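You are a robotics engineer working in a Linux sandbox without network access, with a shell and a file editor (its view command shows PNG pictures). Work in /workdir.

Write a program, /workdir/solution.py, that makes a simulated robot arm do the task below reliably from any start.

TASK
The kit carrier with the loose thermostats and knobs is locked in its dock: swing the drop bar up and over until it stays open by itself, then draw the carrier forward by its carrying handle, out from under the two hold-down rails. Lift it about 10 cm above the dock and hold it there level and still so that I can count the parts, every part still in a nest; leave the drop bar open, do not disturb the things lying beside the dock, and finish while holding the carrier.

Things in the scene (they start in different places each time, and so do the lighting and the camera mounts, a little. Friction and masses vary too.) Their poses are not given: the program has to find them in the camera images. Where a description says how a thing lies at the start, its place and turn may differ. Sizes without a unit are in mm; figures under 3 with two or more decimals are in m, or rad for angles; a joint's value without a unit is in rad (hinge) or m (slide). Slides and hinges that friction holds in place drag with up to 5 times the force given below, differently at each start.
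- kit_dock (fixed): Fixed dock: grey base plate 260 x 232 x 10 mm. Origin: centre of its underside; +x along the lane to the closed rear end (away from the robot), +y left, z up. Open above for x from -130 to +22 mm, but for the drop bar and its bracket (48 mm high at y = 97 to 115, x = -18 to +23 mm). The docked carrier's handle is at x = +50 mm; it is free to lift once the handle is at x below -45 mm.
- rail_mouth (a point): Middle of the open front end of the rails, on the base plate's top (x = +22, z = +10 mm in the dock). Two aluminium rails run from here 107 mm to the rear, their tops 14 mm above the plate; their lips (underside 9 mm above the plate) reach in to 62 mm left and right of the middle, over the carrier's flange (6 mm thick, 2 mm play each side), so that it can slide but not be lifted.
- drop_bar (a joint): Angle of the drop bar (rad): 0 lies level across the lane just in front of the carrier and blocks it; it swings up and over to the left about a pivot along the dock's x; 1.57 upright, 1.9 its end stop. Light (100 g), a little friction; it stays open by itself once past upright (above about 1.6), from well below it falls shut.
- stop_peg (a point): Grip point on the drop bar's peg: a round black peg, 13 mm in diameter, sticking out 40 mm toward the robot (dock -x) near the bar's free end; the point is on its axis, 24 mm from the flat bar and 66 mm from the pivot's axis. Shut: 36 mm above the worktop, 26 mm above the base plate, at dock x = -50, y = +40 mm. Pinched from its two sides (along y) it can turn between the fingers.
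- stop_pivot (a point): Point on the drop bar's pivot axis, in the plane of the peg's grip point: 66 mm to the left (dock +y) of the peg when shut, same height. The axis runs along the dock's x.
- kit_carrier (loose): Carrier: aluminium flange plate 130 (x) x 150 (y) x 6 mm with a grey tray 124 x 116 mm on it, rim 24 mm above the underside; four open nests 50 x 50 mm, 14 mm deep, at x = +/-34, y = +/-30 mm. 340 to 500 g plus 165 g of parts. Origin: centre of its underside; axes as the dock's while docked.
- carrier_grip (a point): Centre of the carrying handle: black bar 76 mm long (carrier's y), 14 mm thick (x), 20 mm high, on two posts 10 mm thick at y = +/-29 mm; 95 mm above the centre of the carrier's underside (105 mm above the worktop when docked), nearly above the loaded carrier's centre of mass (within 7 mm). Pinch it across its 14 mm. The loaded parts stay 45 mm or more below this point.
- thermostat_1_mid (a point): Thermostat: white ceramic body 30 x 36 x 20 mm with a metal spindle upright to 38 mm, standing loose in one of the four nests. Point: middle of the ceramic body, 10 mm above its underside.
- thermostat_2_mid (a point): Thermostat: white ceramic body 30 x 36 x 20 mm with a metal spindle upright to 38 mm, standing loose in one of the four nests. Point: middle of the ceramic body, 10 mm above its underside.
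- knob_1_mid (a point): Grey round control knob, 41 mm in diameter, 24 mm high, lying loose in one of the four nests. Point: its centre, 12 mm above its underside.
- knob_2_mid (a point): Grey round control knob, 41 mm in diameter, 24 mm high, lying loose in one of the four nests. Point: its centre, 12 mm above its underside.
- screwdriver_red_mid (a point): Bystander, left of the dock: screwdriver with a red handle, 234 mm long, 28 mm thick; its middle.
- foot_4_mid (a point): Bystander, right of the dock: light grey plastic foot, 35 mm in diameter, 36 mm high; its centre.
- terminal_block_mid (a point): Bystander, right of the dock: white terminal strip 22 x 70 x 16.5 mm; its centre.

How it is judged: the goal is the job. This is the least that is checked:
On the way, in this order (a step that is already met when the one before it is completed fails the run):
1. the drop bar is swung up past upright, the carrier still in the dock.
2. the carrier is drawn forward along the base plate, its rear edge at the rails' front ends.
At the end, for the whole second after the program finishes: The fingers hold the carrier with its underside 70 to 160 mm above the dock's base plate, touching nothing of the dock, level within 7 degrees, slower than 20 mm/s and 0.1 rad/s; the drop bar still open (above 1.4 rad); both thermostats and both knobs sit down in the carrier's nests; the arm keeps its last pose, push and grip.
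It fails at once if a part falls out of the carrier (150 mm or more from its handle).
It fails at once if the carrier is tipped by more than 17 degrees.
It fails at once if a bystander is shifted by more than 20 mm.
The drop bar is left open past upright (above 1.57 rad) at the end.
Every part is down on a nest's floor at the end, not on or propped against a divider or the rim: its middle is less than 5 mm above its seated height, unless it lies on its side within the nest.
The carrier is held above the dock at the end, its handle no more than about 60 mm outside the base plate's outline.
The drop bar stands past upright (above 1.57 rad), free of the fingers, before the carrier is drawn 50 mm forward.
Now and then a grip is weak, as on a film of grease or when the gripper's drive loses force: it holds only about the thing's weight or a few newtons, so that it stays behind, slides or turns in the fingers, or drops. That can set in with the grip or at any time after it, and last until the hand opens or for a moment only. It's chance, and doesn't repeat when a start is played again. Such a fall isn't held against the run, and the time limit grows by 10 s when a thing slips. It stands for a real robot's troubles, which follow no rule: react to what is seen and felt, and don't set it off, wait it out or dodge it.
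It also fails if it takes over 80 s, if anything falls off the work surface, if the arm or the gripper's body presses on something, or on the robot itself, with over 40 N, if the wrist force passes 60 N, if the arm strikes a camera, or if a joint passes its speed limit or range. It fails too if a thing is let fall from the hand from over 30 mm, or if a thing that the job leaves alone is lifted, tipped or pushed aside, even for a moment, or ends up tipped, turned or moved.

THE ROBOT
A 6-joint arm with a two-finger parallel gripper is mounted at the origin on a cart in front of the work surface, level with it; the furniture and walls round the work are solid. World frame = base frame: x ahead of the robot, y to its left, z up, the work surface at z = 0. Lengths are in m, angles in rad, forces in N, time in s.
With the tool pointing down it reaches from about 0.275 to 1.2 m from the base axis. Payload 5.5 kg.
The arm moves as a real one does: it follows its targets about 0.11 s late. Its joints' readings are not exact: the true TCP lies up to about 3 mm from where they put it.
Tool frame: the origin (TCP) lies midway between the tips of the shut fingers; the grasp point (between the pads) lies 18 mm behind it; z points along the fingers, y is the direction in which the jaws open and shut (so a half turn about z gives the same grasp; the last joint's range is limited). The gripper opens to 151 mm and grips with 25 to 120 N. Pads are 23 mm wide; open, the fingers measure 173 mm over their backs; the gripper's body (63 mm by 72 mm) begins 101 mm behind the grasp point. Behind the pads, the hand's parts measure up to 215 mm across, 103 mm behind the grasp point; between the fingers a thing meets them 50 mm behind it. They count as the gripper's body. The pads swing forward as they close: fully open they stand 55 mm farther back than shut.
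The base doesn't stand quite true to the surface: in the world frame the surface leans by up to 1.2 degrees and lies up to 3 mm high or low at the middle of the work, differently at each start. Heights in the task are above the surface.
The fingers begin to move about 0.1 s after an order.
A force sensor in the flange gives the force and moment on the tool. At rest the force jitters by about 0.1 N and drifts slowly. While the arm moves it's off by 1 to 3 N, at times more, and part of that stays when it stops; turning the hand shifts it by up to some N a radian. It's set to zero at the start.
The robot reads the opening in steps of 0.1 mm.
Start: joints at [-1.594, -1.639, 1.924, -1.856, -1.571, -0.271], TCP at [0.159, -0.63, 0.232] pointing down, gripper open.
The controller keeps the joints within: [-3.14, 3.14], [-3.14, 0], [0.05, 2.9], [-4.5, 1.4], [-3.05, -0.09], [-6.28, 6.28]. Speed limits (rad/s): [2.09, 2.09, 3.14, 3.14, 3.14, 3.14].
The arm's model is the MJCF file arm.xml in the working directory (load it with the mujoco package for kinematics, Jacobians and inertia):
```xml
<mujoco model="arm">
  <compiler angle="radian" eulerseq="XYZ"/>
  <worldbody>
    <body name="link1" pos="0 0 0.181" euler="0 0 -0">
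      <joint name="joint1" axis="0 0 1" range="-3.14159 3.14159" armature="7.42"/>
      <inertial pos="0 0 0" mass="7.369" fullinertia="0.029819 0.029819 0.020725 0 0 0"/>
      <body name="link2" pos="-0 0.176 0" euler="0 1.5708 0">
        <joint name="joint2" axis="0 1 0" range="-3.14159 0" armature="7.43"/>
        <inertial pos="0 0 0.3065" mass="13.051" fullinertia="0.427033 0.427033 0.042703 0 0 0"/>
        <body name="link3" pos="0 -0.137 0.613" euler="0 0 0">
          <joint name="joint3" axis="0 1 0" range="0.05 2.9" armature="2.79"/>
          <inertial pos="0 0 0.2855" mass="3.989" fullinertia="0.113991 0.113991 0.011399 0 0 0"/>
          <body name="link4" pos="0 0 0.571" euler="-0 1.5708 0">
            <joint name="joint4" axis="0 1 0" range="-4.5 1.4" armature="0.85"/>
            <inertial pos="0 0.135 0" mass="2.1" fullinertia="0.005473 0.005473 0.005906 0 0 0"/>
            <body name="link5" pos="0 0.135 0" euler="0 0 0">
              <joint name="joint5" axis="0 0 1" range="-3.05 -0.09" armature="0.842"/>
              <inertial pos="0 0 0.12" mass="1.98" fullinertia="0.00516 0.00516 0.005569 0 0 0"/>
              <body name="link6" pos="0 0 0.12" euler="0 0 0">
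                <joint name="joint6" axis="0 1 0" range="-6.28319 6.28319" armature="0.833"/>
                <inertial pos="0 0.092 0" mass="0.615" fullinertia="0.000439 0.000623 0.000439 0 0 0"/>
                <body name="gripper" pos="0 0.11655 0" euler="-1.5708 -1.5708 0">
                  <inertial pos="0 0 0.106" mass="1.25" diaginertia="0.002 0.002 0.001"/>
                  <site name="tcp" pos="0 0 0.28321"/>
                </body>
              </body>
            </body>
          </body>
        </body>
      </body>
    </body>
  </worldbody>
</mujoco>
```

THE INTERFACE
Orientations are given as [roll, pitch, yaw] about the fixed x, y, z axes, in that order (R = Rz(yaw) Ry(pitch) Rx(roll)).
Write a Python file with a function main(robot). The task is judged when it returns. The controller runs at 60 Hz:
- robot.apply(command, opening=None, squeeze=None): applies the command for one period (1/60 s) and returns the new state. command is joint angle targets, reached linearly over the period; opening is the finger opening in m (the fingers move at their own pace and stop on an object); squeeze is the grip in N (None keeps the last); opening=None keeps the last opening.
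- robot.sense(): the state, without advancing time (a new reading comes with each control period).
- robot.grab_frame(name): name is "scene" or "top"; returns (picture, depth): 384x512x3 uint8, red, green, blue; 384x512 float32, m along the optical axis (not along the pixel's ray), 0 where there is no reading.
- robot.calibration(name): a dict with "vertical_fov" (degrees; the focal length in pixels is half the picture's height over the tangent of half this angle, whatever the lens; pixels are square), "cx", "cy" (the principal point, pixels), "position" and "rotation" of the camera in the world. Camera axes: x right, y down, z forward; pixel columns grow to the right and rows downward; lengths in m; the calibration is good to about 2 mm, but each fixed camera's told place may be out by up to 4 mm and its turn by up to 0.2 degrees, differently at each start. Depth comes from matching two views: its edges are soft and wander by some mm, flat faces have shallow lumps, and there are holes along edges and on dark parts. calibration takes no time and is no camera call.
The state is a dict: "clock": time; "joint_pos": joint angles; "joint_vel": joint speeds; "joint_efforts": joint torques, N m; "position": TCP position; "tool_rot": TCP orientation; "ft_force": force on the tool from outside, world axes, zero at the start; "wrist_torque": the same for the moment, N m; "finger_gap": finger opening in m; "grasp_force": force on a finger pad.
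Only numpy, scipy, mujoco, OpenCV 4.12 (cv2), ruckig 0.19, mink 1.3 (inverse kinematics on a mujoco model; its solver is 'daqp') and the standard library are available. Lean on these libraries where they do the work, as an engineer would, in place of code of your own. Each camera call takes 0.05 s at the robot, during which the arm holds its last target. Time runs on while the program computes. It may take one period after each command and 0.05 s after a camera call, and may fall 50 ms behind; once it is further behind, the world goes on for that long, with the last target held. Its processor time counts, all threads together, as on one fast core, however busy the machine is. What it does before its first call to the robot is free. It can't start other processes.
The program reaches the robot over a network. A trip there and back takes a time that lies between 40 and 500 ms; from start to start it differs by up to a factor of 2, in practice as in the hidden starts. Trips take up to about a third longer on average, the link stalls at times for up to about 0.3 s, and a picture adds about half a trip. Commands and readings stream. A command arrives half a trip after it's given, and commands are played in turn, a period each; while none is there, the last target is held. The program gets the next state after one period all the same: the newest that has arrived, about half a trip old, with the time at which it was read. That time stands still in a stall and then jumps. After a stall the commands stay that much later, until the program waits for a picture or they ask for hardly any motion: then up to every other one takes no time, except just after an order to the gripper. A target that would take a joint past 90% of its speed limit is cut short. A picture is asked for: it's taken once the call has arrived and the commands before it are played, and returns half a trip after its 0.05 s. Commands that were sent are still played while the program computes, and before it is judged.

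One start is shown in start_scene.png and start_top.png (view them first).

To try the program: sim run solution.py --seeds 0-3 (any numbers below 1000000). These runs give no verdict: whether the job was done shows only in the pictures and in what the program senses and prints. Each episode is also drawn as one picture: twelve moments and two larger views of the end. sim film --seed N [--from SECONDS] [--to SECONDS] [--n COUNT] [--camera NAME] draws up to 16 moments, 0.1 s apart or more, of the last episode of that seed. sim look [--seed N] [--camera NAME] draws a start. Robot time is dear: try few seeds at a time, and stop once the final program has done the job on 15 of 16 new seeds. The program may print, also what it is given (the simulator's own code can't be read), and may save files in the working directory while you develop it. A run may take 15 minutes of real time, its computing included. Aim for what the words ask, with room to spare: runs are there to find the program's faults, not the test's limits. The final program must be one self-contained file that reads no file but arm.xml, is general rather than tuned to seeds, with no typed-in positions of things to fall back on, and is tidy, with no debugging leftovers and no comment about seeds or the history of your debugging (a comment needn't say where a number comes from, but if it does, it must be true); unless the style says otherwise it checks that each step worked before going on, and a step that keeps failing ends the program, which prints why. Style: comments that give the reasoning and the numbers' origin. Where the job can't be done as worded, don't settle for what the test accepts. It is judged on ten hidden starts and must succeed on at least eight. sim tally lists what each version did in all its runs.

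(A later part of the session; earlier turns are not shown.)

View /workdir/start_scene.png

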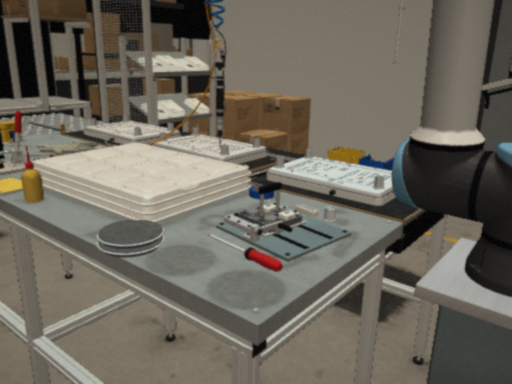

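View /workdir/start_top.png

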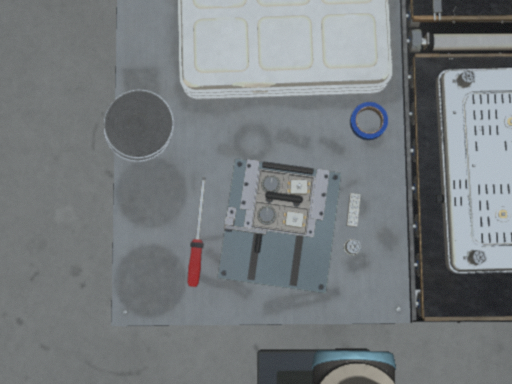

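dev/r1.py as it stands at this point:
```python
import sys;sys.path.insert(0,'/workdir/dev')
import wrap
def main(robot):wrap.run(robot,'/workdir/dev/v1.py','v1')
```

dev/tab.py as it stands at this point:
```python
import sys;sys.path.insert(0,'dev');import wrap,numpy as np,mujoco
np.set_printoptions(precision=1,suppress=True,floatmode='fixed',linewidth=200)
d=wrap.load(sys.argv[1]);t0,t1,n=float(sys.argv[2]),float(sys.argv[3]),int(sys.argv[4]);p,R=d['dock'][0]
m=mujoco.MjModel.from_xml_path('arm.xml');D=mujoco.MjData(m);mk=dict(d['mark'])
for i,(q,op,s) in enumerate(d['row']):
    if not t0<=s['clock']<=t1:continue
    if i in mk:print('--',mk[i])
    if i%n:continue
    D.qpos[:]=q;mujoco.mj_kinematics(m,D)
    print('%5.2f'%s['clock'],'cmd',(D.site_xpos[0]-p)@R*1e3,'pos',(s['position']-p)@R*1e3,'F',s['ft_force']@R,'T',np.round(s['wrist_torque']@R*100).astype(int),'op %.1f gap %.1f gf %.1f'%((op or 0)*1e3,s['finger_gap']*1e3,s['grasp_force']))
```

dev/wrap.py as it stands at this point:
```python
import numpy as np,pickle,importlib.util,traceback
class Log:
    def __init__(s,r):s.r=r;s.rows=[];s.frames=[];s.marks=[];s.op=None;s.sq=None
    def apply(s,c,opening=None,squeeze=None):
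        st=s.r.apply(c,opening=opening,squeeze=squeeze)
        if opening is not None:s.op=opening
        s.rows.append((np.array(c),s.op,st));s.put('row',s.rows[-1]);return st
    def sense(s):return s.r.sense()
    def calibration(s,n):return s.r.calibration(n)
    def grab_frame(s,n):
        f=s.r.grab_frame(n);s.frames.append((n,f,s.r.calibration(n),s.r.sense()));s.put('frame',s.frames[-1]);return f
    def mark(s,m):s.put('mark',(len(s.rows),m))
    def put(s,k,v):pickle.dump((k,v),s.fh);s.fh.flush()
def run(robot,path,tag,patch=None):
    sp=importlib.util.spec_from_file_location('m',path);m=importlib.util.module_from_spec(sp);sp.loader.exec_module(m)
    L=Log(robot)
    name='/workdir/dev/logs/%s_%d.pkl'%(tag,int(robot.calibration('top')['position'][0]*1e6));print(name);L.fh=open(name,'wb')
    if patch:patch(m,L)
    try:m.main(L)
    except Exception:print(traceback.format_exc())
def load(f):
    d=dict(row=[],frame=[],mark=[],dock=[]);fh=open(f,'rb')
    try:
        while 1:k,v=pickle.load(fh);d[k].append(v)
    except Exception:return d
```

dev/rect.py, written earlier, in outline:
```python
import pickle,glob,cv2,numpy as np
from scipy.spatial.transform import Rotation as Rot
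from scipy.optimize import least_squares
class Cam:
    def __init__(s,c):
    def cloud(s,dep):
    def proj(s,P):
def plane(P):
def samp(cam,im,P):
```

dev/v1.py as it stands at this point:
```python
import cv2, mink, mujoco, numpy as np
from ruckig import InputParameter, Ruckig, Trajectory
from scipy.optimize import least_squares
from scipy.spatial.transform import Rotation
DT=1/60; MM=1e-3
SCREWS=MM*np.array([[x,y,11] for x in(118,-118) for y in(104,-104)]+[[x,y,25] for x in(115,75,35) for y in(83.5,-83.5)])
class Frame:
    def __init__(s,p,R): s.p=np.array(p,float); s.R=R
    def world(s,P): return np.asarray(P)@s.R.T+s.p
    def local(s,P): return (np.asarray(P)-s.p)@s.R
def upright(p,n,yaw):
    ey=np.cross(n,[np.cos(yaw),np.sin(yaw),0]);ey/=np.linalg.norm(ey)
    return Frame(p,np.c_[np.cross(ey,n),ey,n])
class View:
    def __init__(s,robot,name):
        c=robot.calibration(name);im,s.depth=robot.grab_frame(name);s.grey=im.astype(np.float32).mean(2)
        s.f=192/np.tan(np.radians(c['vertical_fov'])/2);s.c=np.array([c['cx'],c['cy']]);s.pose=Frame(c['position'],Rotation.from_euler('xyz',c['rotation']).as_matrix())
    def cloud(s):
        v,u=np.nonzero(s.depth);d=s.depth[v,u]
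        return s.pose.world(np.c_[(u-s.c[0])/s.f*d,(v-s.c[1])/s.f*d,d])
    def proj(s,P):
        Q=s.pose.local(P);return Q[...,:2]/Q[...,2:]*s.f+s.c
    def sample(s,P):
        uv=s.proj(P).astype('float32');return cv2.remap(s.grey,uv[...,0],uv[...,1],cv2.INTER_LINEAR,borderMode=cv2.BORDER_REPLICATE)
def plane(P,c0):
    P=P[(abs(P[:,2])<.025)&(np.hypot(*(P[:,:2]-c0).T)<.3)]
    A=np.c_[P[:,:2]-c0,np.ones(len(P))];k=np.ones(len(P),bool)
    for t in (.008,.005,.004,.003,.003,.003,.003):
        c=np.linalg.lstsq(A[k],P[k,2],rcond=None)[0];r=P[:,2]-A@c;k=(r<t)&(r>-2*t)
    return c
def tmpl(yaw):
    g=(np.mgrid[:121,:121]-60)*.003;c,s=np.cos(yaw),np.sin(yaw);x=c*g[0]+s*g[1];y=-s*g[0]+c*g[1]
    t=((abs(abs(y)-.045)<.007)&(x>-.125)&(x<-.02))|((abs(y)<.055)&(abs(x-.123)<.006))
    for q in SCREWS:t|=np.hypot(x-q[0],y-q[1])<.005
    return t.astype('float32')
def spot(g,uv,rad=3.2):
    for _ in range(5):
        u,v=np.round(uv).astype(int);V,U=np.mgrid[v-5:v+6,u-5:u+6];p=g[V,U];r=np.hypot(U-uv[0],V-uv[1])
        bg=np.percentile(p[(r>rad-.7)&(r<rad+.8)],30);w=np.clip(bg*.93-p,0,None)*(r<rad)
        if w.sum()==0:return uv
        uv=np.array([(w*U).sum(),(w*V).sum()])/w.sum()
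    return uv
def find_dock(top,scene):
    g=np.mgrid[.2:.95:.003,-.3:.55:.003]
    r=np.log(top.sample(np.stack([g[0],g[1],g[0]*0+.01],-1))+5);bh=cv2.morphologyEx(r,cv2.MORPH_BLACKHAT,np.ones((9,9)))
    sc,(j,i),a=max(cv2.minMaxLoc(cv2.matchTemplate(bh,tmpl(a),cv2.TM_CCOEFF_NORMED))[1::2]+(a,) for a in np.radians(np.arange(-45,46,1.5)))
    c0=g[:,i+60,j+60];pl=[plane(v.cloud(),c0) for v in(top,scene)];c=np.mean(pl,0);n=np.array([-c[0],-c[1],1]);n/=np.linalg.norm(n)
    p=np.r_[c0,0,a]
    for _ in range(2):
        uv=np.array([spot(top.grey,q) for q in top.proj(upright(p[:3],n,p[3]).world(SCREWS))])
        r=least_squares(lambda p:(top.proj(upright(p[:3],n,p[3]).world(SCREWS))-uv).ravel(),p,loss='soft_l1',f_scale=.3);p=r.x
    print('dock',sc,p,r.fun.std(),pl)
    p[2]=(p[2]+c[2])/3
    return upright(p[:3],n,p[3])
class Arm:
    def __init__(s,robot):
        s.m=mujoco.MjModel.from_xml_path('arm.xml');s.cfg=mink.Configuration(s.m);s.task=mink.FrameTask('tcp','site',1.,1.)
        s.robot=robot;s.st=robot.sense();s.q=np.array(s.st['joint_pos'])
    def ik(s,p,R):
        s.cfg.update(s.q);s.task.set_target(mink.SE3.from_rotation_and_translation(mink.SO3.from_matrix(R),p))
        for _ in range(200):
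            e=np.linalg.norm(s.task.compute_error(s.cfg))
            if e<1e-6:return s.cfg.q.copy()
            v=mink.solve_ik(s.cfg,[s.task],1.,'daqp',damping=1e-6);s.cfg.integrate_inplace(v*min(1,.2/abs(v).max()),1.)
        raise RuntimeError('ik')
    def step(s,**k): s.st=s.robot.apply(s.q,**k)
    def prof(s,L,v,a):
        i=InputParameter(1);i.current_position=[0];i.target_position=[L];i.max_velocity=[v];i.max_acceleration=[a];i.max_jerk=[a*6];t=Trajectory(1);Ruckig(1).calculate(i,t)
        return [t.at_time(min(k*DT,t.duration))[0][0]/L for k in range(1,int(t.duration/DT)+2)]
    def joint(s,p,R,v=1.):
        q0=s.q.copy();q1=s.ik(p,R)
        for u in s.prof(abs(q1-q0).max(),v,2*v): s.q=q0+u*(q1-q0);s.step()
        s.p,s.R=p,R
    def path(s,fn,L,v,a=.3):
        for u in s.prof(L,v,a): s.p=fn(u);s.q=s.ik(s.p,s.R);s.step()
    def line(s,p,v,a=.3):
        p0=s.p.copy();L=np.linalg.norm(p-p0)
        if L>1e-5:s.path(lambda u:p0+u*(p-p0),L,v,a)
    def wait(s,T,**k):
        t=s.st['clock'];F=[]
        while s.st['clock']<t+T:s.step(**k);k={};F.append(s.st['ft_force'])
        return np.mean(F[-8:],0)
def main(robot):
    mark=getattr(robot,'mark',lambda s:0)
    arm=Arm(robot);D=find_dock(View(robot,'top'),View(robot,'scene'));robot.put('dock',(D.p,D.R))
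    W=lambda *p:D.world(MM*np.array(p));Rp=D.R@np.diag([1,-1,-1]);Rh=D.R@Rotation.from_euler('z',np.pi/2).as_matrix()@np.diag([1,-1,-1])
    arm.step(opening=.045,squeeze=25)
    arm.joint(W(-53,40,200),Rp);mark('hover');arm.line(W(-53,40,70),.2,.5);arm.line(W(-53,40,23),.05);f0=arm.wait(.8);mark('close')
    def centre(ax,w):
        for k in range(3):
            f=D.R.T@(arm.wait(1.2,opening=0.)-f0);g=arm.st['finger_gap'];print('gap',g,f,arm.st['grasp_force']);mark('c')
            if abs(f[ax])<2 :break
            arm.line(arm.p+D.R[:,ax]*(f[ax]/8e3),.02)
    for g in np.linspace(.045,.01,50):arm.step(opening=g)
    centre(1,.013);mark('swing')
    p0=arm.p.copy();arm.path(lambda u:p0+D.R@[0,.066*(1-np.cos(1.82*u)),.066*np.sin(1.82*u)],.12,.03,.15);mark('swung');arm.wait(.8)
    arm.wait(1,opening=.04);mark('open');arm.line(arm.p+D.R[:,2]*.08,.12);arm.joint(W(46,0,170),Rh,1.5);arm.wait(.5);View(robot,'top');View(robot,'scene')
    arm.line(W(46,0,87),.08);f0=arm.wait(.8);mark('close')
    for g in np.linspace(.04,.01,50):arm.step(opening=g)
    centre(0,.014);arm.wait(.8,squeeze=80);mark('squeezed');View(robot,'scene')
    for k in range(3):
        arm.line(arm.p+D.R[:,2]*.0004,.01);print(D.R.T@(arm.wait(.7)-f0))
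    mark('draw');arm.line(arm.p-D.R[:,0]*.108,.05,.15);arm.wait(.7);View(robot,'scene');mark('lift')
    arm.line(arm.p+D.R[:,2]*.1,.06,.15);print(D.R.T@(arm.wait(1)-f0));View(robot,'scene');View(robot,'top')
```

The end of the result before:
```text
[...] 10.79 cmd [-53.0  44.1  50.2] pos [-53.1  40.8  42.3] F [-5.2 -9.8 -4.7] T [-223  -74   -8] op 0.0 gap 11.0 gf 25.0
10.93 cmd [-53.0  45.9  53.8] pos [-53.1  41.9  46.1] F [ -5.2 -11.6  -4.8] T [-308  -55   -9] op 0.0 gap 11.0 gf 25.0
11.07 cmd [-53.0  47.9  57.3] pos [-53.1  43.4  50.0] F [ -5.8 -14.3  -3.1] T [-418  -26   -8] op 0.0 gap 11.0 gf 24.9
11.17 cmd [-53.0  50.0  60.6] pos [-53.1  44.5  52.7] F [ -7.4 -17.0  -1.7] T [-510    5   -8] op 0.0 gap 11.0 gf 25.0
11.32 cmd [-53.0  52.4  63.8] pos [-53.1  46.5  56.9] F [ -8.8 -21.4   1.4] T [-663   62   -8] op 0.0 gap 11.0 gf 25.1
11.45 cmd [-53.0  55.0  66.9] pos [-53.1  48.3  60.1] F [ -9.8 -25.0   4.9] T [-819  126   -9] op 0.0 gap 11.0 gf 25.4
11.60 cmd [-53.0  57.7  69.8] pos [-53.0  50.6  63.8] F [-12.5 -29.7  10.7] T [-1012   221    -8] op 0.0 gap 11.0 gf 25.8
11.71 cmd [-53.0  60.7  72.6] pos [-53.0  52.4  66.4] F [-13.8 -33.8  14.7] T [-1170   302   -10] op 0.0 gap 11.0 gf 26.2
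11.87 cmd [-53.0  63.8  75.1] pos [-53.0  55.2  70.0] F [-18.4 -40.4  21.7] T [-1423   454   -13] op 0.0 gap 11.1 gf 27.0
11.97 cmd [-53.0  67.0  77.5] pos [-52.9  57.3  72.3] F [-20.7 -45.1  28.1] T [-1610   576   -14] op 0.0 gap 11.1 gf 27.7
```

```bash
cd /workdir; python - <<'E'
s=open('dev/v1.py').read()
s=s[:s.index("    def wait(s,T")]+'''    def wait(s,T=0,**k):
        n=0;F=[]
        while n<(T+s.lag)/DT or abs(s.st['joint_vel']).max()>.005:
            t=s.st['clock'];s.step(**k);k={};F.append(s.st['ft_force']);n+=s.st['clock']>t
        return np.mean(F[-5:],0)
def main(robot):
    mark=getattr(robot,'mark',lambda s:0)
    arm=Arm(robot);top=View(robot,'top');t=robot.sense()['clock'];sc=View(robot,'scene');arm.lag=robot.sense()['clock']-t+.15;print('lag',arm.lag);D=find_dock(top,sc);robot.put('dock',(D.p,D.R))
    W=lambda *p:D.world(MM*np.array(p));Rp=D.R@np.diag([1,-1,-1]);Rh=D.R@Rotation.from_euler('z',np.pi/2).as_matrix()@np.diag([1,-1,-1])
    arm.step(opening=.045,squeeze=25)
    arm.joint(W(-53,40,200),Rp);mark('hover');arm.line(W(-53,40,70),.2,.5);arm.line(W(-53,40,20),.05);f0=arm.wait();mark('close')
    def centre(ax,w):
        for g in w+MM*np.array([18,13,8,3]):
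            f=D.R.T@(arm.wait(.1,opening=g)-f0);print('step',arm.st['finger_gap'],f.round(1))
            if abs(f[ax])>2:
                arm.line(arm.p+D.R[:,ax]*(np.sign(f[ax])*(g-w)/2+f[ax]/8e3),.03);break
        for k in range(3):
            f=D.R.T@(arm.wait(.2,opening=0.)-f0);g=arm.st['finger_gap'];print('gap',g,f.round(1),arm.st['grasp_force']);mark('c')
            if abs(f[ax])<3 :break
            arm.line(arm.p+D.R[:,ax]*(f[ax]/8e3),.02)
    centre(1,.013);mark('swing')
    p0=arm.p.copy();off=[0.]
    def arc(u):
        th=1.82*u;f=D.R.T@(arm.st['ft_force']-f0);d=D.R.T@(arm.st['position']-p0);r=np.array([0,d[1]-.066,d[2]]);r/=np.linalg.norm(r)
        off[0]+=(f@r)*r[1]/8e3*DT/1.
        return p0+D.R@[0,.066*(1-np.cos(th))+off[0],.066*np.sin(th)+.006*min(th,1.4)]
    arm.path(arc,.12,.03,.15);mark('swung');arm.wait();print('off',off)
    arm.wait(.2,opening=.04);mark('open');arm.line(arm.p+D.R[:,2]*.08,.12);arm.joint(W(47,0,170),Rh,1.5);arm.wait();View(robot,'top');View(robot,'scene')
    arm.line(W(47,0,87),.08);f0=arm.wait();mark('close')
    centre(0,.014);print(D.R.T@(arm.wait(.3,squeeze=80)-f0));mark('squeezed');View(robot,'scene')
    for k in range(3):
        arm.line(arm.p+D.R[:,2]*.0004,.01);print(D.R.T@(arm.wait()-f0))
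    mark('draw');arm.line(arm.p-D.R[:,0]*.108,.04,.15);arm.wait();View(robot,'scene');mark('lift')
    arm.line(arm.p+D.R[:,2]*.1,.06,.15);print(D.R.T@(arm.wait(.5)-f0));View(robot,'scene');View(robot,'top')
'''
open('dev/v1.py','w').write(s)
E
sim run dev/r1.py --seeds 0-1; python dev/tab.py dev/logs/v1_433021.pkl 7 60 15
```

```text
seed 0: ran (36.97 s, 0.2 s of it while the program computed)
  peaks (forces smoothed over 0.04 s; joint_speed as a share of its limit): {'wrist_N': 20.23, 'joint_speed': 0.48}
  printed:
    /workdir/dev/logs/v1_433021.pkl
    lag 0.41670000000000007
    dock 0.7099573016166687 [ 0.57429686  0.06993079  0.00441147 -0.29238462] 0.07707192511811296 [array([0.00161274, 0.01337117, 0.00180599]), array([ 0.00039276,  0.01482635, -0.00084536])]
    step 0.030987999999999998 [ 0. -0. -0.]
    step 0.025986 [-0.1  0.1 -0. ]
    step 0.020984 [ 0.   0.1 -0. ]
    step 0.015982 [ 0.  -0.7  0.4]
    gap 0.011467999999999999 [ -5.6 -14.6  12.1] 25.455497637631197
    gap 0.011346 [-3.1  0.5  6.9] 24.884128868579865
    off [np.float64(-0.00011741799064120624)]
    step 0.031964 [-0.  -0.   0.3]
    step 0.026962 [-0.1  0.1  0.1]
    step 0.02196 [-0.1  0.   0.2]
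    step 0.016958 [ 0.5 -0.4 -0. ]
    gap 0.012931999999999999 [ 0.4 -0.1  3.5] 26.949372589588165
    [-0.06965706  0.11775035  8.66323261]
    [ 1.52568411 -0.01619382  2.983543  ]
    [ 1.14934577 -0.56464068 -0.20277855]
    [ 0.47650923 -0.49423633 -3.44088669]
    [ 0.56181663 -0.13095858 -7.1669028 ]
seed 1: ran (36.47 s, 0.21 s of it while the program computed)
  peaks (forces smoothed over 0.04 s; joint_speed as a share of its limit): {'wrist_N': 16.6, 'joint_speed': 0.48}
  printed:
    /workdir/dev/logs/v1_457860.pkl
    lag 0.44999999999999996
    dock 0.6851019859313965 [ 0.607724    0.12970484 -0.001505    0.26876187] 0.06459253377653967 [array([-0.01635737,  0.00106871,  0.00238069]), array([-0.01512893,  0.00443502, -0.00478791])]
    step 0.030987999999999998 [-0.   0.   0.1]
    step 0.025986 [ 0.2 -0.3  0.4]
    step 0.021228 [ -3.8 -15.4   3.1]
    gap 0.011224 [-3.2 -3.7  4.8] 26.473782062530518
    gap 0.011224 [-3.   0.1  5.9] 26.609553694725037
    off [np.float64(-6.832195827458608e-05)]
    step 0.031964 [-0.1 -0.1 -0.1]
    step 0.026962 [-0.1  0.   0.1]
    step 0.02196 [0.3 0.3 0.4]
    step 0.016958 [0.1 0.6 0.2]
    gap 0.01281 [-0.   1.   3.1] 27.182773053646088
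    [0.48160738 0.4341678  7.85324239]
    [1.57710566 0.23573114 3.24677794]
    [0.83354041 0.03750462 0.0798854 ]
    [ 0.21266919 -0.09295979 -3.32720334]
    [-0.45840705  0.30067034 -6.14005567]
seed 0 drawn, picture: /workdir/pics/film_13_0.png
seed 1 drawn, picture: /workdir/pics/film_13_1.png
2 run
 7.14 cmd [-53.0  40.0  20.0] pos [-53.0  40.0  20.0] F [-6.8 -4.8 -0.0] T [-21  22   5] op 21.0 gap 26.0 gf 0.0
 7.42 cmd [-53.0  40.0  20.0] pos [-53.0  40.0  20.0] F [-7.0 -4.7 -0.3] T [-20  21   6] op 21.0 gap 21.0 gf 0.0
 7.65 cmd [-53.0  40.0  20.0] pos [-53.0  40.0  20.0] F [-6.8 -4.8  0.0] T [-19  20   5] op 16.0 gap 21.0 gf 0.0
 7.92 cmd [-53.0  40.0  20.0] pos [-53.0  39.9  20.0] F [-7.1 -5.3  0.4] T [-60  25   4] op 16.0 gap 16.0 gf 0.5
 8.16 cmd [-53.0  40.0  20.0] pos [-53.0  39.9  20.0] F [-6.8 -5.6  0.3] T [-58  24   4] op 0.0 gap 16.0 gf 0.5
 8.42 cmd [-53.0  40.0  20.0] pos [-52.9  39.0  20.0] F [-13.1 -22.8  16.6] T [-692  251   -9] op 0.0 gap 11.5 gf 26.1
 8.67 cmd [-53.0  40.0  20.0] pos [-52.9  38.9  20.1] F [-12.5 -19.5  12.0] T [-594  229  -10] op 0.0 gap 11.5 gf 25.5
-- c
 8.93 cmd [-53.0  39.2  20.0] pos [-52.9  38.9  20.1] F [-12.5 -19.4  12.2] T [-593  229  -10] op 0.0 gap 11.5 gf 25.5
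 9.16 cmd [-53.0  38.2  20.0] pos [-52.8  38.6  20.2] F [-11.2 -12.0   9.7] T [-318  181  -10] op 0.0 gap 11.3 gf 25.2
 9.43 cmd [-53.0  38.2  20.0] pos [-52.8  38.3  20.2] F [-9.8 -4.1  6.8] T [ -3 127 -11] op 0.0 gap 11.3 gf 24.9
 9.67 cmd [-53.0  38.2  20.0] pos [-52.8  38.3  20.2] F [-10.0  -4.4   6.7] T [ -6 128 -12] op 0.0 gap 11.3 gf 24.9
-- swing
 9.92 cmd [-53.0  38.2  20.2] pos [-52.8  38.3  20.2] F [-9.8 -4.2  6.8] T [ -6 127 -11] op 0.0 gap 11.3 gf 24.9
10.17 cmd [-53.0  38.4  25.5] pos [-52.9  38.3  20.4] F [-6.8 -3.1  0.1] T [ 25   8 -13] op 0.0 gap 11.3 gf 24.7
10.40 cmd [-53.0  39.4  33.6] pos [-53.1  38.3  24.2] F [-3.8 -3.1 -6.4] T [  -4 -113  -13] op 0.0 gap 11.2 gf 25.0
10.68 cmd [-53.0  41.3  41.5] pos [-53.1  39.3  33.0] F [-3.6 -4.3 -6.2] T [ -30 -103  -10] op 0.0 gap 11.2 gf 25.0
10.93 cmd [-53.0  44.0  49.2] pos [-53.1  41.1  40.9] F [-4.1 -5.4 -7.3] T [-67 -98  -9] op 0.0 gap 11.2 gf 25.0
11.16 cmd [-53.0  47.5  56.6] pos [-53.1  43.4  48.1] F [-4.9 -6.1 -7.2] T [-102  -93   -9] op 0.0 gap 11.1 gf 25.0
11.42 cmd [-53.0  51.7  63.5] pos [-53.1  46.8  55.7] F [-4.3 -7.9 -6.4] T [-149  -84  -10] op 0.0 gap 11.1 gf 25.0
11.66 cmd [-53.0  56.5  69.9] pos [-53.1  50.7  62.5] F [-4.8 -8.6 -4.2] T [-188  -63   -9] op 0.0 gap 11.1 gf 25.0
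11.92 cmd [-53.0  62.0  75.8] pos [-53.1  55.6  69.2] F [-4.5 -9.4 -3.3] T [-234  -42  -10] op 0.0 gap 11.1 gf 24.9
12.17 cmd [-53.0  68.0  80.9] pos [-53.1  60.9  75.1] F [ -6.4 -10.9  -2.7] T [-275   -9  -11] op 0.0 gap 11.0 gf 24.9
12.42 cmd [-53.0  74.4  85.4] pos [-53.1  66.8  80.3] F [ -8.3 -11.7  -0.6] T [-314   33  -10] op 0.0 gap 11.0 gf 24.7
12.68 cmd [-53.0  81.2  89.1] pos [-53.1  73.4  85.1] F [ -8.7 -12.8   2.0] T [-349   81  -10] op 0.0 gap 11.0 gf 24.7
12.92 cmd [-53.0  88.3  92.0] pos [-53.0  79.9  88.8] F [-10.2 -14.0   5.4] T [-375  146  -10] op 0.0 gap 11.0 gf 24.7
13.16 cmd [-53.0  95.6  93.8] pos [-53.0  86.8  91.8] F [-11.6 -13.2   8.4] T [-376  207  -12] op 0.0 gap 11.0 gf 24.6
13.40 cmd [-53.0 103.0  94.4] pos [-53.0  93.9  93.9] F [-11.8 -12.2   7.0] T [-328  174   -9] op 0.0 gap 11.0 gf 24.5
13.68 cmd [-53.0 110.5  94.1] pos [-52.9 102.2  94.6] F [ -9.5 -11.2   5.4] T [-290  120   -8] op 0.0 gap 11.0 gf 24.6
13.93 cmd [-53.0 117.7  93.0] pos [-52.9 109.7  94.3] F [ -9.4 -10.9   5.1] T [-264   96   -8] op 0.0 gap 11.0 gf 24.6
14.18 cmd [-53.0 120.3  92.4] pos [-52.8 117.0  93.3] F [-9.3 -9.2  5.6] T [-229   96  -10] op 0.0 gap 11.0 gf 24.8
-- swung
14.42 cmd [-53.0 120.3  92.4] pos [-52.9 119.9  92.5] F [-8.3 -9.7  4.5] T [-240   67   -8] op 0.0 gap 11.0 gf 24.8
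14.66 cmd [-53.0 120.3  92.4] pos [-52.9 120.0  92.5] F [ -8.5 -10.3   4.4] T [-245   68   -8] op 40.0 gap 11.0 gf 24.8
14.93 cmd [-53.0 120.3  92.4] pos [-52.9 120.1  92.5] F [-6.8 -5.3 -0.4] T [-21  21   6] op 40.0 gap 14.8 gf 0.0
15.17 cmd [-53.0 120.3  92.4] pos [-53.0 120.3  92.4] F [-7.3 -5.2  0.0] T [-21  21   6] op 40.0 gap 40.0 gf 0.0
-- open
15.43 cmd [-53.0 120.3  93.1] pos [-53.0 120.3  92.4] F [-7.0 -5.3  0.1] T [-21  22   5] op 40.0 gap 40.0 gf 0.0
15.68 cmd [-53.0 120.3 106.2] pos [-53.1 120.3  93.2] F [-6.2 -4.7 -0.7] T [-19  19   4] op 40.0 gap 40.0 gf 0.0
15.92 cmd [-53.0 120.3 134.4] pos [-53.2 120.3 105.3] F [-6.7 -3.8 -1.6] T [-17  21   6] op 40.0 gap 40.0 gf 0.0
16.17 cmd [-53.0 120.3 161.3] pos [-53.0 120.3 132.8] F [-6.7 -4.7 -0.7] T [-20  21   5] op 40.0 gap 40.0 gf 0.0
16.40 cmd [-53.0 120.3 172.1] pos [-52.9 120.4 158.6] F [-7.5 -5.4 -0.2] T [-21  21   4] op 40.0 gap 40.0 gf 0.0
16.67 cmd [-52.4 119.8 172.4] pos [-52.9 120.4 171.4] F [-7.4 -4.2 -0.4] T [-20  23   6] op 40.0 gap 40.0 gf 0.0
16.92 cmd [-43.5 111.3 172.2] pos [-52.2 119.7 172.4] F [-6.9 -4.6 -0.7] T [-17  24   6] op 40.0 gap 40.0 gf 0.0
17.15 cmd [-24.2  91.8 171.9] pos [-45.3 113.1 172.3] F [-8.5 -4.7  0.1] T [-16  29   7] op 40.0 gap 40.0 gf 0.0
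17.42 cmd [ -2.7  67.7 171.5] pos [-26.0  93.7 171.9] F [-8.6 -7.3 -1.4] T [-27  26   9] op 40.0 gap 40.0 gf 0.0
17.67 cmd [ 17.7  42.2 170.9] pos [ -4.5  69.8 171.5] F [-8.6 -9.7 -0.0] T [-38  24  11] op 40.0 gap 40.0 gf 0.0
17.89 cmd [ 35.8  17.1 170.4] pos [ 14.0  47.1 171.0] F [ -6.0 -10.4  -0.5] T [-43  16  12] op 40.0 gap 40.0 gf 0.0
18.15 cmd [ 45.4   2.4 170.1] pos [ 33.3  20.7 170.5] F [ -5.1 -15.0  -0.7] T [-58   9  16] op 40.0 gap 40.0 gf 0.0
18.38 cmd [ 47.0  -0.0 170.0] pos [ 43.7   5.1 170.1] F [ -3.2 -14.8   0.8] T [-62   4  16] op 40.0 gap 40.0 gf 0.0
18.67 cmd [ 47.0  -0.0 170.0] pos [ 47.0   0.1 170.0] F [ -3.5 -15.2  -0.4] T [-57   7  15] op 40.0 gap 40.0 gf 0.0
19.43 cmd [ 47.0  -0.0 170.0] pos [ 47.0   0.0 170.0] F [ -3.3 -15.0  -0.2] T [-56   8  15] op 40.0 gap 40.0 gf 0.0
19.69 cmd [ 47.0  -0.0 164.6] pos [ 47.0   0.0 170.0] F [ -3.1 -15.3  -0.2] T [-56   8  15] op 40.0 gap 40.0 gf 0.0
19.93 cmd [ 47.0  -0.0 146.0] pos [ 47.1   0.1 164.6] F [ -3.2 -15.4   0.5] T [-56   9  16] op 40.0 gap 40.0 gf 0.0
20.17 cmd [ 47.0  -0.0 126.0] pos [ 47.0   0.0 147.7] F [ -2.7 -16.0   0.5] T [-58   7  14] op 40.0 gap 40.0 gf 0.0
20.43 cmd [ 47.0  -0.0 106.0] pos [ 47.0   0.0 126.4] F [ -2.3 -15.5  -0.0] T [-58   4  15] op 40.0 gap 40.0 gf 0.0
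20.68 cmd [47.0 -0.0 89.5] pos [ 47.0   0.0 106.4] F [ -2.5 -15.7  -0.4] T [-58   7  15] op 40.0 gap 40.0 gf 0.0
20.93 cmd [47.0 -0.0 87.0] pos [46.9 -0.0 90.0] F [ -3.4 -15.8  -1.4] T [-57   8  16] op 40.0 gap 40.0 gf 0.0
21.18 cmd [47.0 -0.0 87.0] pos [47.0 -0.0 87.0] F [ -3.2 -15.3   0.4] T [-57   8  17] op 40.0 gap 40.0 gf 0.0
-- close
21.43 cmd [47.0 -0.0 87.0] pos [47.0  0.0 87.0] F [ -3.1 -15.6   0.3] T [-56   8  15] op 32.0 gap 40.0 gf 0.0
21.68 cmd [47.0 -0.0 87.0] pos [47.0 -0.0 87.0] F [ -3.0 -15.4   0.2] T [-56   8  16] op 32.0 gap 32.1 gf 0.0
21.93 cmd [47.0 -0.0 87.0] pos [47.0 -0.0 87.0] F [ -3.1 -15.4   0.6] T [-57   7  15] op 27.0 gap 32.0 gf 0.0
22.15 cmd [47.0 -0.0 87.0] pos [47.0 -0.0 87.0] F [ -3.4 -15.3   0.4] T [-57   7  15] op 27.0 gap 32.0 gf 0.0
22.43 cmd [47.0 -0.0 87.0] pos [47.0  0.0 87.0] F [ -2.9 -15.2   0.7] T [-56   8  15] op 27.0 gap 27.0 gf 0.0
22.68 cmd [47.0 -0.0 87.0] pos [47.0  0.0 87.0] F [ -3.0 -15.7   0.4] T [-57   8  15] op 22.0 gap 27.0 gf 0.0
22.91 cmd [47.0 -0.0 87.0] pos [47.0  0.0 87.0] F [ -3.3 -15.2   0.4] T [-56   8  15] op 22.0 gap 27.0 gf 0.0
23.18 cmd [47.0 -0.0 87.0] pos [47.0  0.0 87.0] F [ -3.3 -15.5   0.6] T [-56   8  15] op 22.0 gap 22.0 gf 0.0
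23.42 cmd [47.0 -0.0 87.0] pos [47.0 -0.0 87.0] F [ -3.3 -15.3   0.4] T [-57   7  16] op 17.0 gap 22.0 gf 0.0
23.68 cmd [47.0 -0.0 87.0] pos [47.1  0.0 87.1] F [ -2.7 -15.8   0.6] T [-58  -6  15] op 17.0 gap 17.0 gf 0.2
23.93 cmd [47.0 -0.0 87.0] pos [47.1  0.0 87.1] F [ -2.6 -15.9   0.1] T [-57  -7  15] op 0.0 gap 17.0 gf 0.2
24.06 cmd [47.0 -0.0 87.0] pos [47.1  0.0 87.1] F [ -2.7 -15.9   0.2] T [-57  -8  15] op 0.0 gap 17.0 gf 0.2
24.44 cmd [47.0 -0.0 87.0] pos [47.4  0.0 87.4] F [ -2.5 -15.5   3.9] T [-53  -4  18] op 0.0 gap 12.9 gf 26.9
24.68 cmd [47.0 -0.0 87.0] pos [47.4  0.0 87.4] F [ -2.5 -15.5   3.9] T [-52  -4  17] op 0.0 gap 12.9 gf 26.9
-- c
24.91 cmd [47.0 -0.0 87.0] pos [47.9  0.1 87.9] F [ -3.0 -15.6   9.7] T [-62 -23  16] op 0.0 gap 10.1 gf 85.5
25.19 cmd [47.0 -0.0 87.0] pos [47.9  0.1 87.9] F [ -3.2 -15.2   8.9] T [-50   0  16] op 0.0 gap 10.1 gf 85.4
25.42 cmd [47.0 -0.0 87.0] pos [47.9  0.1 87.9] F [ -3.1 -15.3   9.1] T [-50   0  16] op 0.0 gap 10.1 gf 85.4
-- squeezed
25.78 cmd [47.0 -0.0 87.4] pos [47.9  0.1 87.9] F [ -3.1 -15.1   9.1] T [-50   0  16] op 0.0 gap 10.1 gf 85.4
26.18 cmd [47.0 -0.0 87.4] pos [47.9  0.1 87.9] F [ -1.4 -15.2   4.3] T [-42 -71  16] op 0.0 gap 10.1 gf 84.5
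26.43 cmd [47.0 -0.0 87.4] pos [47.6  0.1 87.9] F [ -1.6 -15.6   3.0] T [-47 -67  16] op 0.0 gap 10.1 gf 84.4
26.68 cmd [47.0 -0.0 87.8] pos [47.6  0.1 87.9] F [ -1.7 -15.5   2.4] T [-48 -62  15] op 0.0 gap 10.1 gf 84.2
26.92 cmd [47.0 -0.0 87.8] pos [47.3  0.0 88.0] F [ -1.8 -16.0   0.1] T [-55 -47  16] op 0.0 gap 10.1 gf 83.8
27.18 cmd [47.0 -0.0 87.8] pos [47.3  0.0 88.0] F [ -1.8 -16.0   0.1] T [-55 -48  16] op 0.0 gap 10.1 gf 83.8
27.42 cmd [47.0 -0.0 88.2] pos [47.3  0.0 88.0] F [ -1.8 -15.9   0.3] T [-55 -47  16] op 0.0 gap 10.1 gf 83.8
27.68 cmd [47.0 -0.0 88.2] pos [46.9 -0.0 88.0] F [ -2.7 -15.7  -3.2] T [-57 -26  15] op 0.0 gap 10.1 gf 83.3
-- draw
27.93 cmd [47.0 -0.0 88.2] pos [46.9 -0.0 88.0] F [ -2.8 -16.0  -2.9] T [-57 -27  16] op 0.0 gap 10.1 gf 83.3
28.18 cmd [43.3 -0.0 88.2] pos [46.8 -0.0 88.0] F [ -2.6 -16.0  -3.1] T [-58 -27  16] op 0.0 gap 10.1 gf 83.3
28.42 cmd [33.7 -0.0 88.2] pos [43.9 -0.0 88.0] F [ -2.1 -15.6  -2.5] T [-57 -35  14] op 0.0 gap 10.1 gf 83.3
28.67 cmd [23.7 -0.0 88.2] pos [36.5 -0.0 88.0] F [ -1.7 -14.8  -3.1] T [-55 -20  15] op 0.0 gap 10.1 gf 83.3
28.93 cmd [13.7 -0.0 88.2] pos [33.0 -0.0 88.0] F [ -1.3 -15.6  -2.4] T [-57 -31  16] op 0.0 gap 10.1 gf 83.3
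29.18 cmd [ 3.7 -0.0 88.2] pos [22.7 -0.0 88.0] F [ -2.0 -15.9  -3.3] T [-58 -26  15] op 0.0 gap 10.1 gf 83.2
29.43 cmd [-6.3 -0.0 88.2] pos [13.0 -0.0 88.0] F [ -2.0 -15.6  -3.1] T [-58 -25  14] op 0.0 gap 10.1 gf 83.2
29.68 cmd [-16.3  -0.0  88.2] pos [ 3.0 -0.0 88.0] F [ -1.8 -15.5  -3.7] T [-57 -27  15] op 0.0 gap 10.1 gf 83.2
29.92 cmd [-26.3  -0.0  88.2] pos [-6.7 -0.0 88.0] F [ -2.2 -15.0  -3.4] T [-57 -24  15] op 0.0 gap 10.1 gf 83.2
30.15 cmd [-36.3  -0.0  88.2] pos [-16.0  -0.0  88.0] F [ -2.1 -15.5  -2.7] T [-56 -26  16] op 0.0 gap 10.1 gf 83.2
30.43 cmd [-46.3  -0.0  88.2] pos [-27.3  -0.0  88.0] F [ -1.1 -16.3  -3.3] T [-58 -26  14] op 0.0 gap 10.1 gf 83.2
30.68 cmd [-56.2  -0.0  88.2] pos [-37.3  -0.0  88.0] F [ -2.4 -15.6  -2.8] T [-56 -23  16] op 0.0 gap 10.1 gf 83.2
30.93 cmd [-60.9  -0.0  88.2] pos [-47.0  -0.0  88.0] F [ -2.2 -15.9  -3.0] T [-59 -19  16] op 0.0 gap 10.1 gf 83.2
31.18 cmd [-61.0   0.0  88.2] pos [-56.7  -0.0  88.0] F [ -1.9 -15.0  -3.5] T [-57 -19  16] op 0.0 gap 10.1 gf 83.2
31.43 cmd [-61.0   0.0  88.2] pos [-61.1  -0.0  88.0] F [ -1.8 -15.7  -3.7] T [-56 -21  14] op 0.0 gap 10.1 gf 83.2
-- lift
31.82 cmd [-61.0  -0.0  89.4] pos [-61.2  -0.0  88.0] F [ -1.7 -15.4  -3.3] T [-56 -22  16] op 0.0 gap 10.1 gf 83.2
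32.21 cmd [-61.0  -0.0  98.4] pos [-61.3  -0.0  88.0] F [ -2.3 -15.5  -6.3] T [-57  -9  15] op 0.0 gap 10.1 gf 82.7
32.43 cmd [-61.0  -0.0 113.2] pos [-61.7  -0.1  91.9] F [ -2.8 -15.9  -7.8] T [-59   1  14] op 0.0 gap 10.1 gf 82.6
32.69 cmd [-61.0  -0.0 128.2] pos [-61.6  -0.1 104.9] F [ -3.3 -15.0  -6.1] T [-57   4  14] op 0.0 gap 10.1 gf 82.6
32.96 cmd [-61.0  -0.0 143.2] pos [-61.6  -0.1 120.8] F [ -2.4 -15.8  -7.1] T [-59   3  15] op 0.0 gap 10.1 gf 82.6
33.20 cmd [-61.0  -0.0 158.2] pos [-61.5  -0.1 135.3] F [ -2.7 -15.6  -6.7] T [-59   3  17] op 0.0 gap 10.1 gf 82.6
33.44 cmd [-61.0  -0.0 173.2] pos [-61.5  -0.1 149.8] F [ -2.6 -15.7  -6.8] T [-59   2  17] op 0.0 gap 10.1 gf 82.6
33.69 cmd [-61.0  -0.0 185.0] pos [-61.5  -0.1 164.8] F [ -2.8 -15.3  -6.8] T [-59   2  15] op 0.0 gap 10.1 gf 82.6
33.95 cmd [-61.0  -0.0 188.2] pos [-61.5  -0.1 179.6] F [ -3.0 -16.1  -6.3] T [-60   3  17] op 0.0 gap 10.1 gf 82.6
34.20 cmd [-61.0  -0.0 188.2] pos [-61.4  -0.1 186.9] F [ -2.9 -15.4  -6.8] T [-59   2  15] op 0.0 gap 10.1 gf 82.6
34.39 cmd [-61.0  -0.0 188.2] pos [-61.5  -0.1 187.6] F [ -2.7 -15.6  -6.9] T [-59   1  16] op 0.0 gap 10.1 gf 82.6
34.71 cmd [-61.0  -0.0 188.2] pos [-61.5  -0.1 187.6] F [ -2.5 -15.7  -6.8] T [-59   1  16] op 0.0 gap 10.1 gf 82.6
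34.94 cmd [-61.0  -0.0 188.2] pos [-61.5  -0.1 187.6] F [ -2.5 -15.6  -7.1] T [-58   1  15] op 0.0 gap 10.1 gf 82.6
```

View /workdir/pics/film_13_0.png

```bash
cd /workdir; cat > dev/fr.py <<'E'
import sys;sys.path.insert(0,'dev');import wrap,numpy as np,cv2
from rect import Cam
rows=[]
for f in sys.argv[1:]:
    d=wrap.load(f);p,R=d['dock'][0];a=[];b=[]
    for n,(im,dep),c,st in d['frame'][2:]:
        if n!='scene':continue
        cam=Cam(c);u,v=cam.proj(p+[0,0,.08]).astype(int);sl=np.s_[v-70:v+55,u-60:u+65]
        z=((cam.cloud(dep)-p)@R)[...,2];h=cv2.applyColorMap(np.clip((z+.02)/.25*255,0,255).astype('uint8'),cv2.COLORMAP_TURBO);h[dep==0]=0
        a.append(cv2.resize(im[sl][...,::-1],None,fx=4,fy=4,interpolation=2));b.append(cv2.resize(h[sl],None,fx=4,fy=4,interpolation=0))
    rows+=[np.hstack(a),np.hstack(b)]
cv2.imwrite('/tmp/a.png',np.vstack(rows))
E
python dev/fr.py dev/logs/v1_433021.pkl dev/logs/v1_457860.pkl
```

View /tmp/a.png

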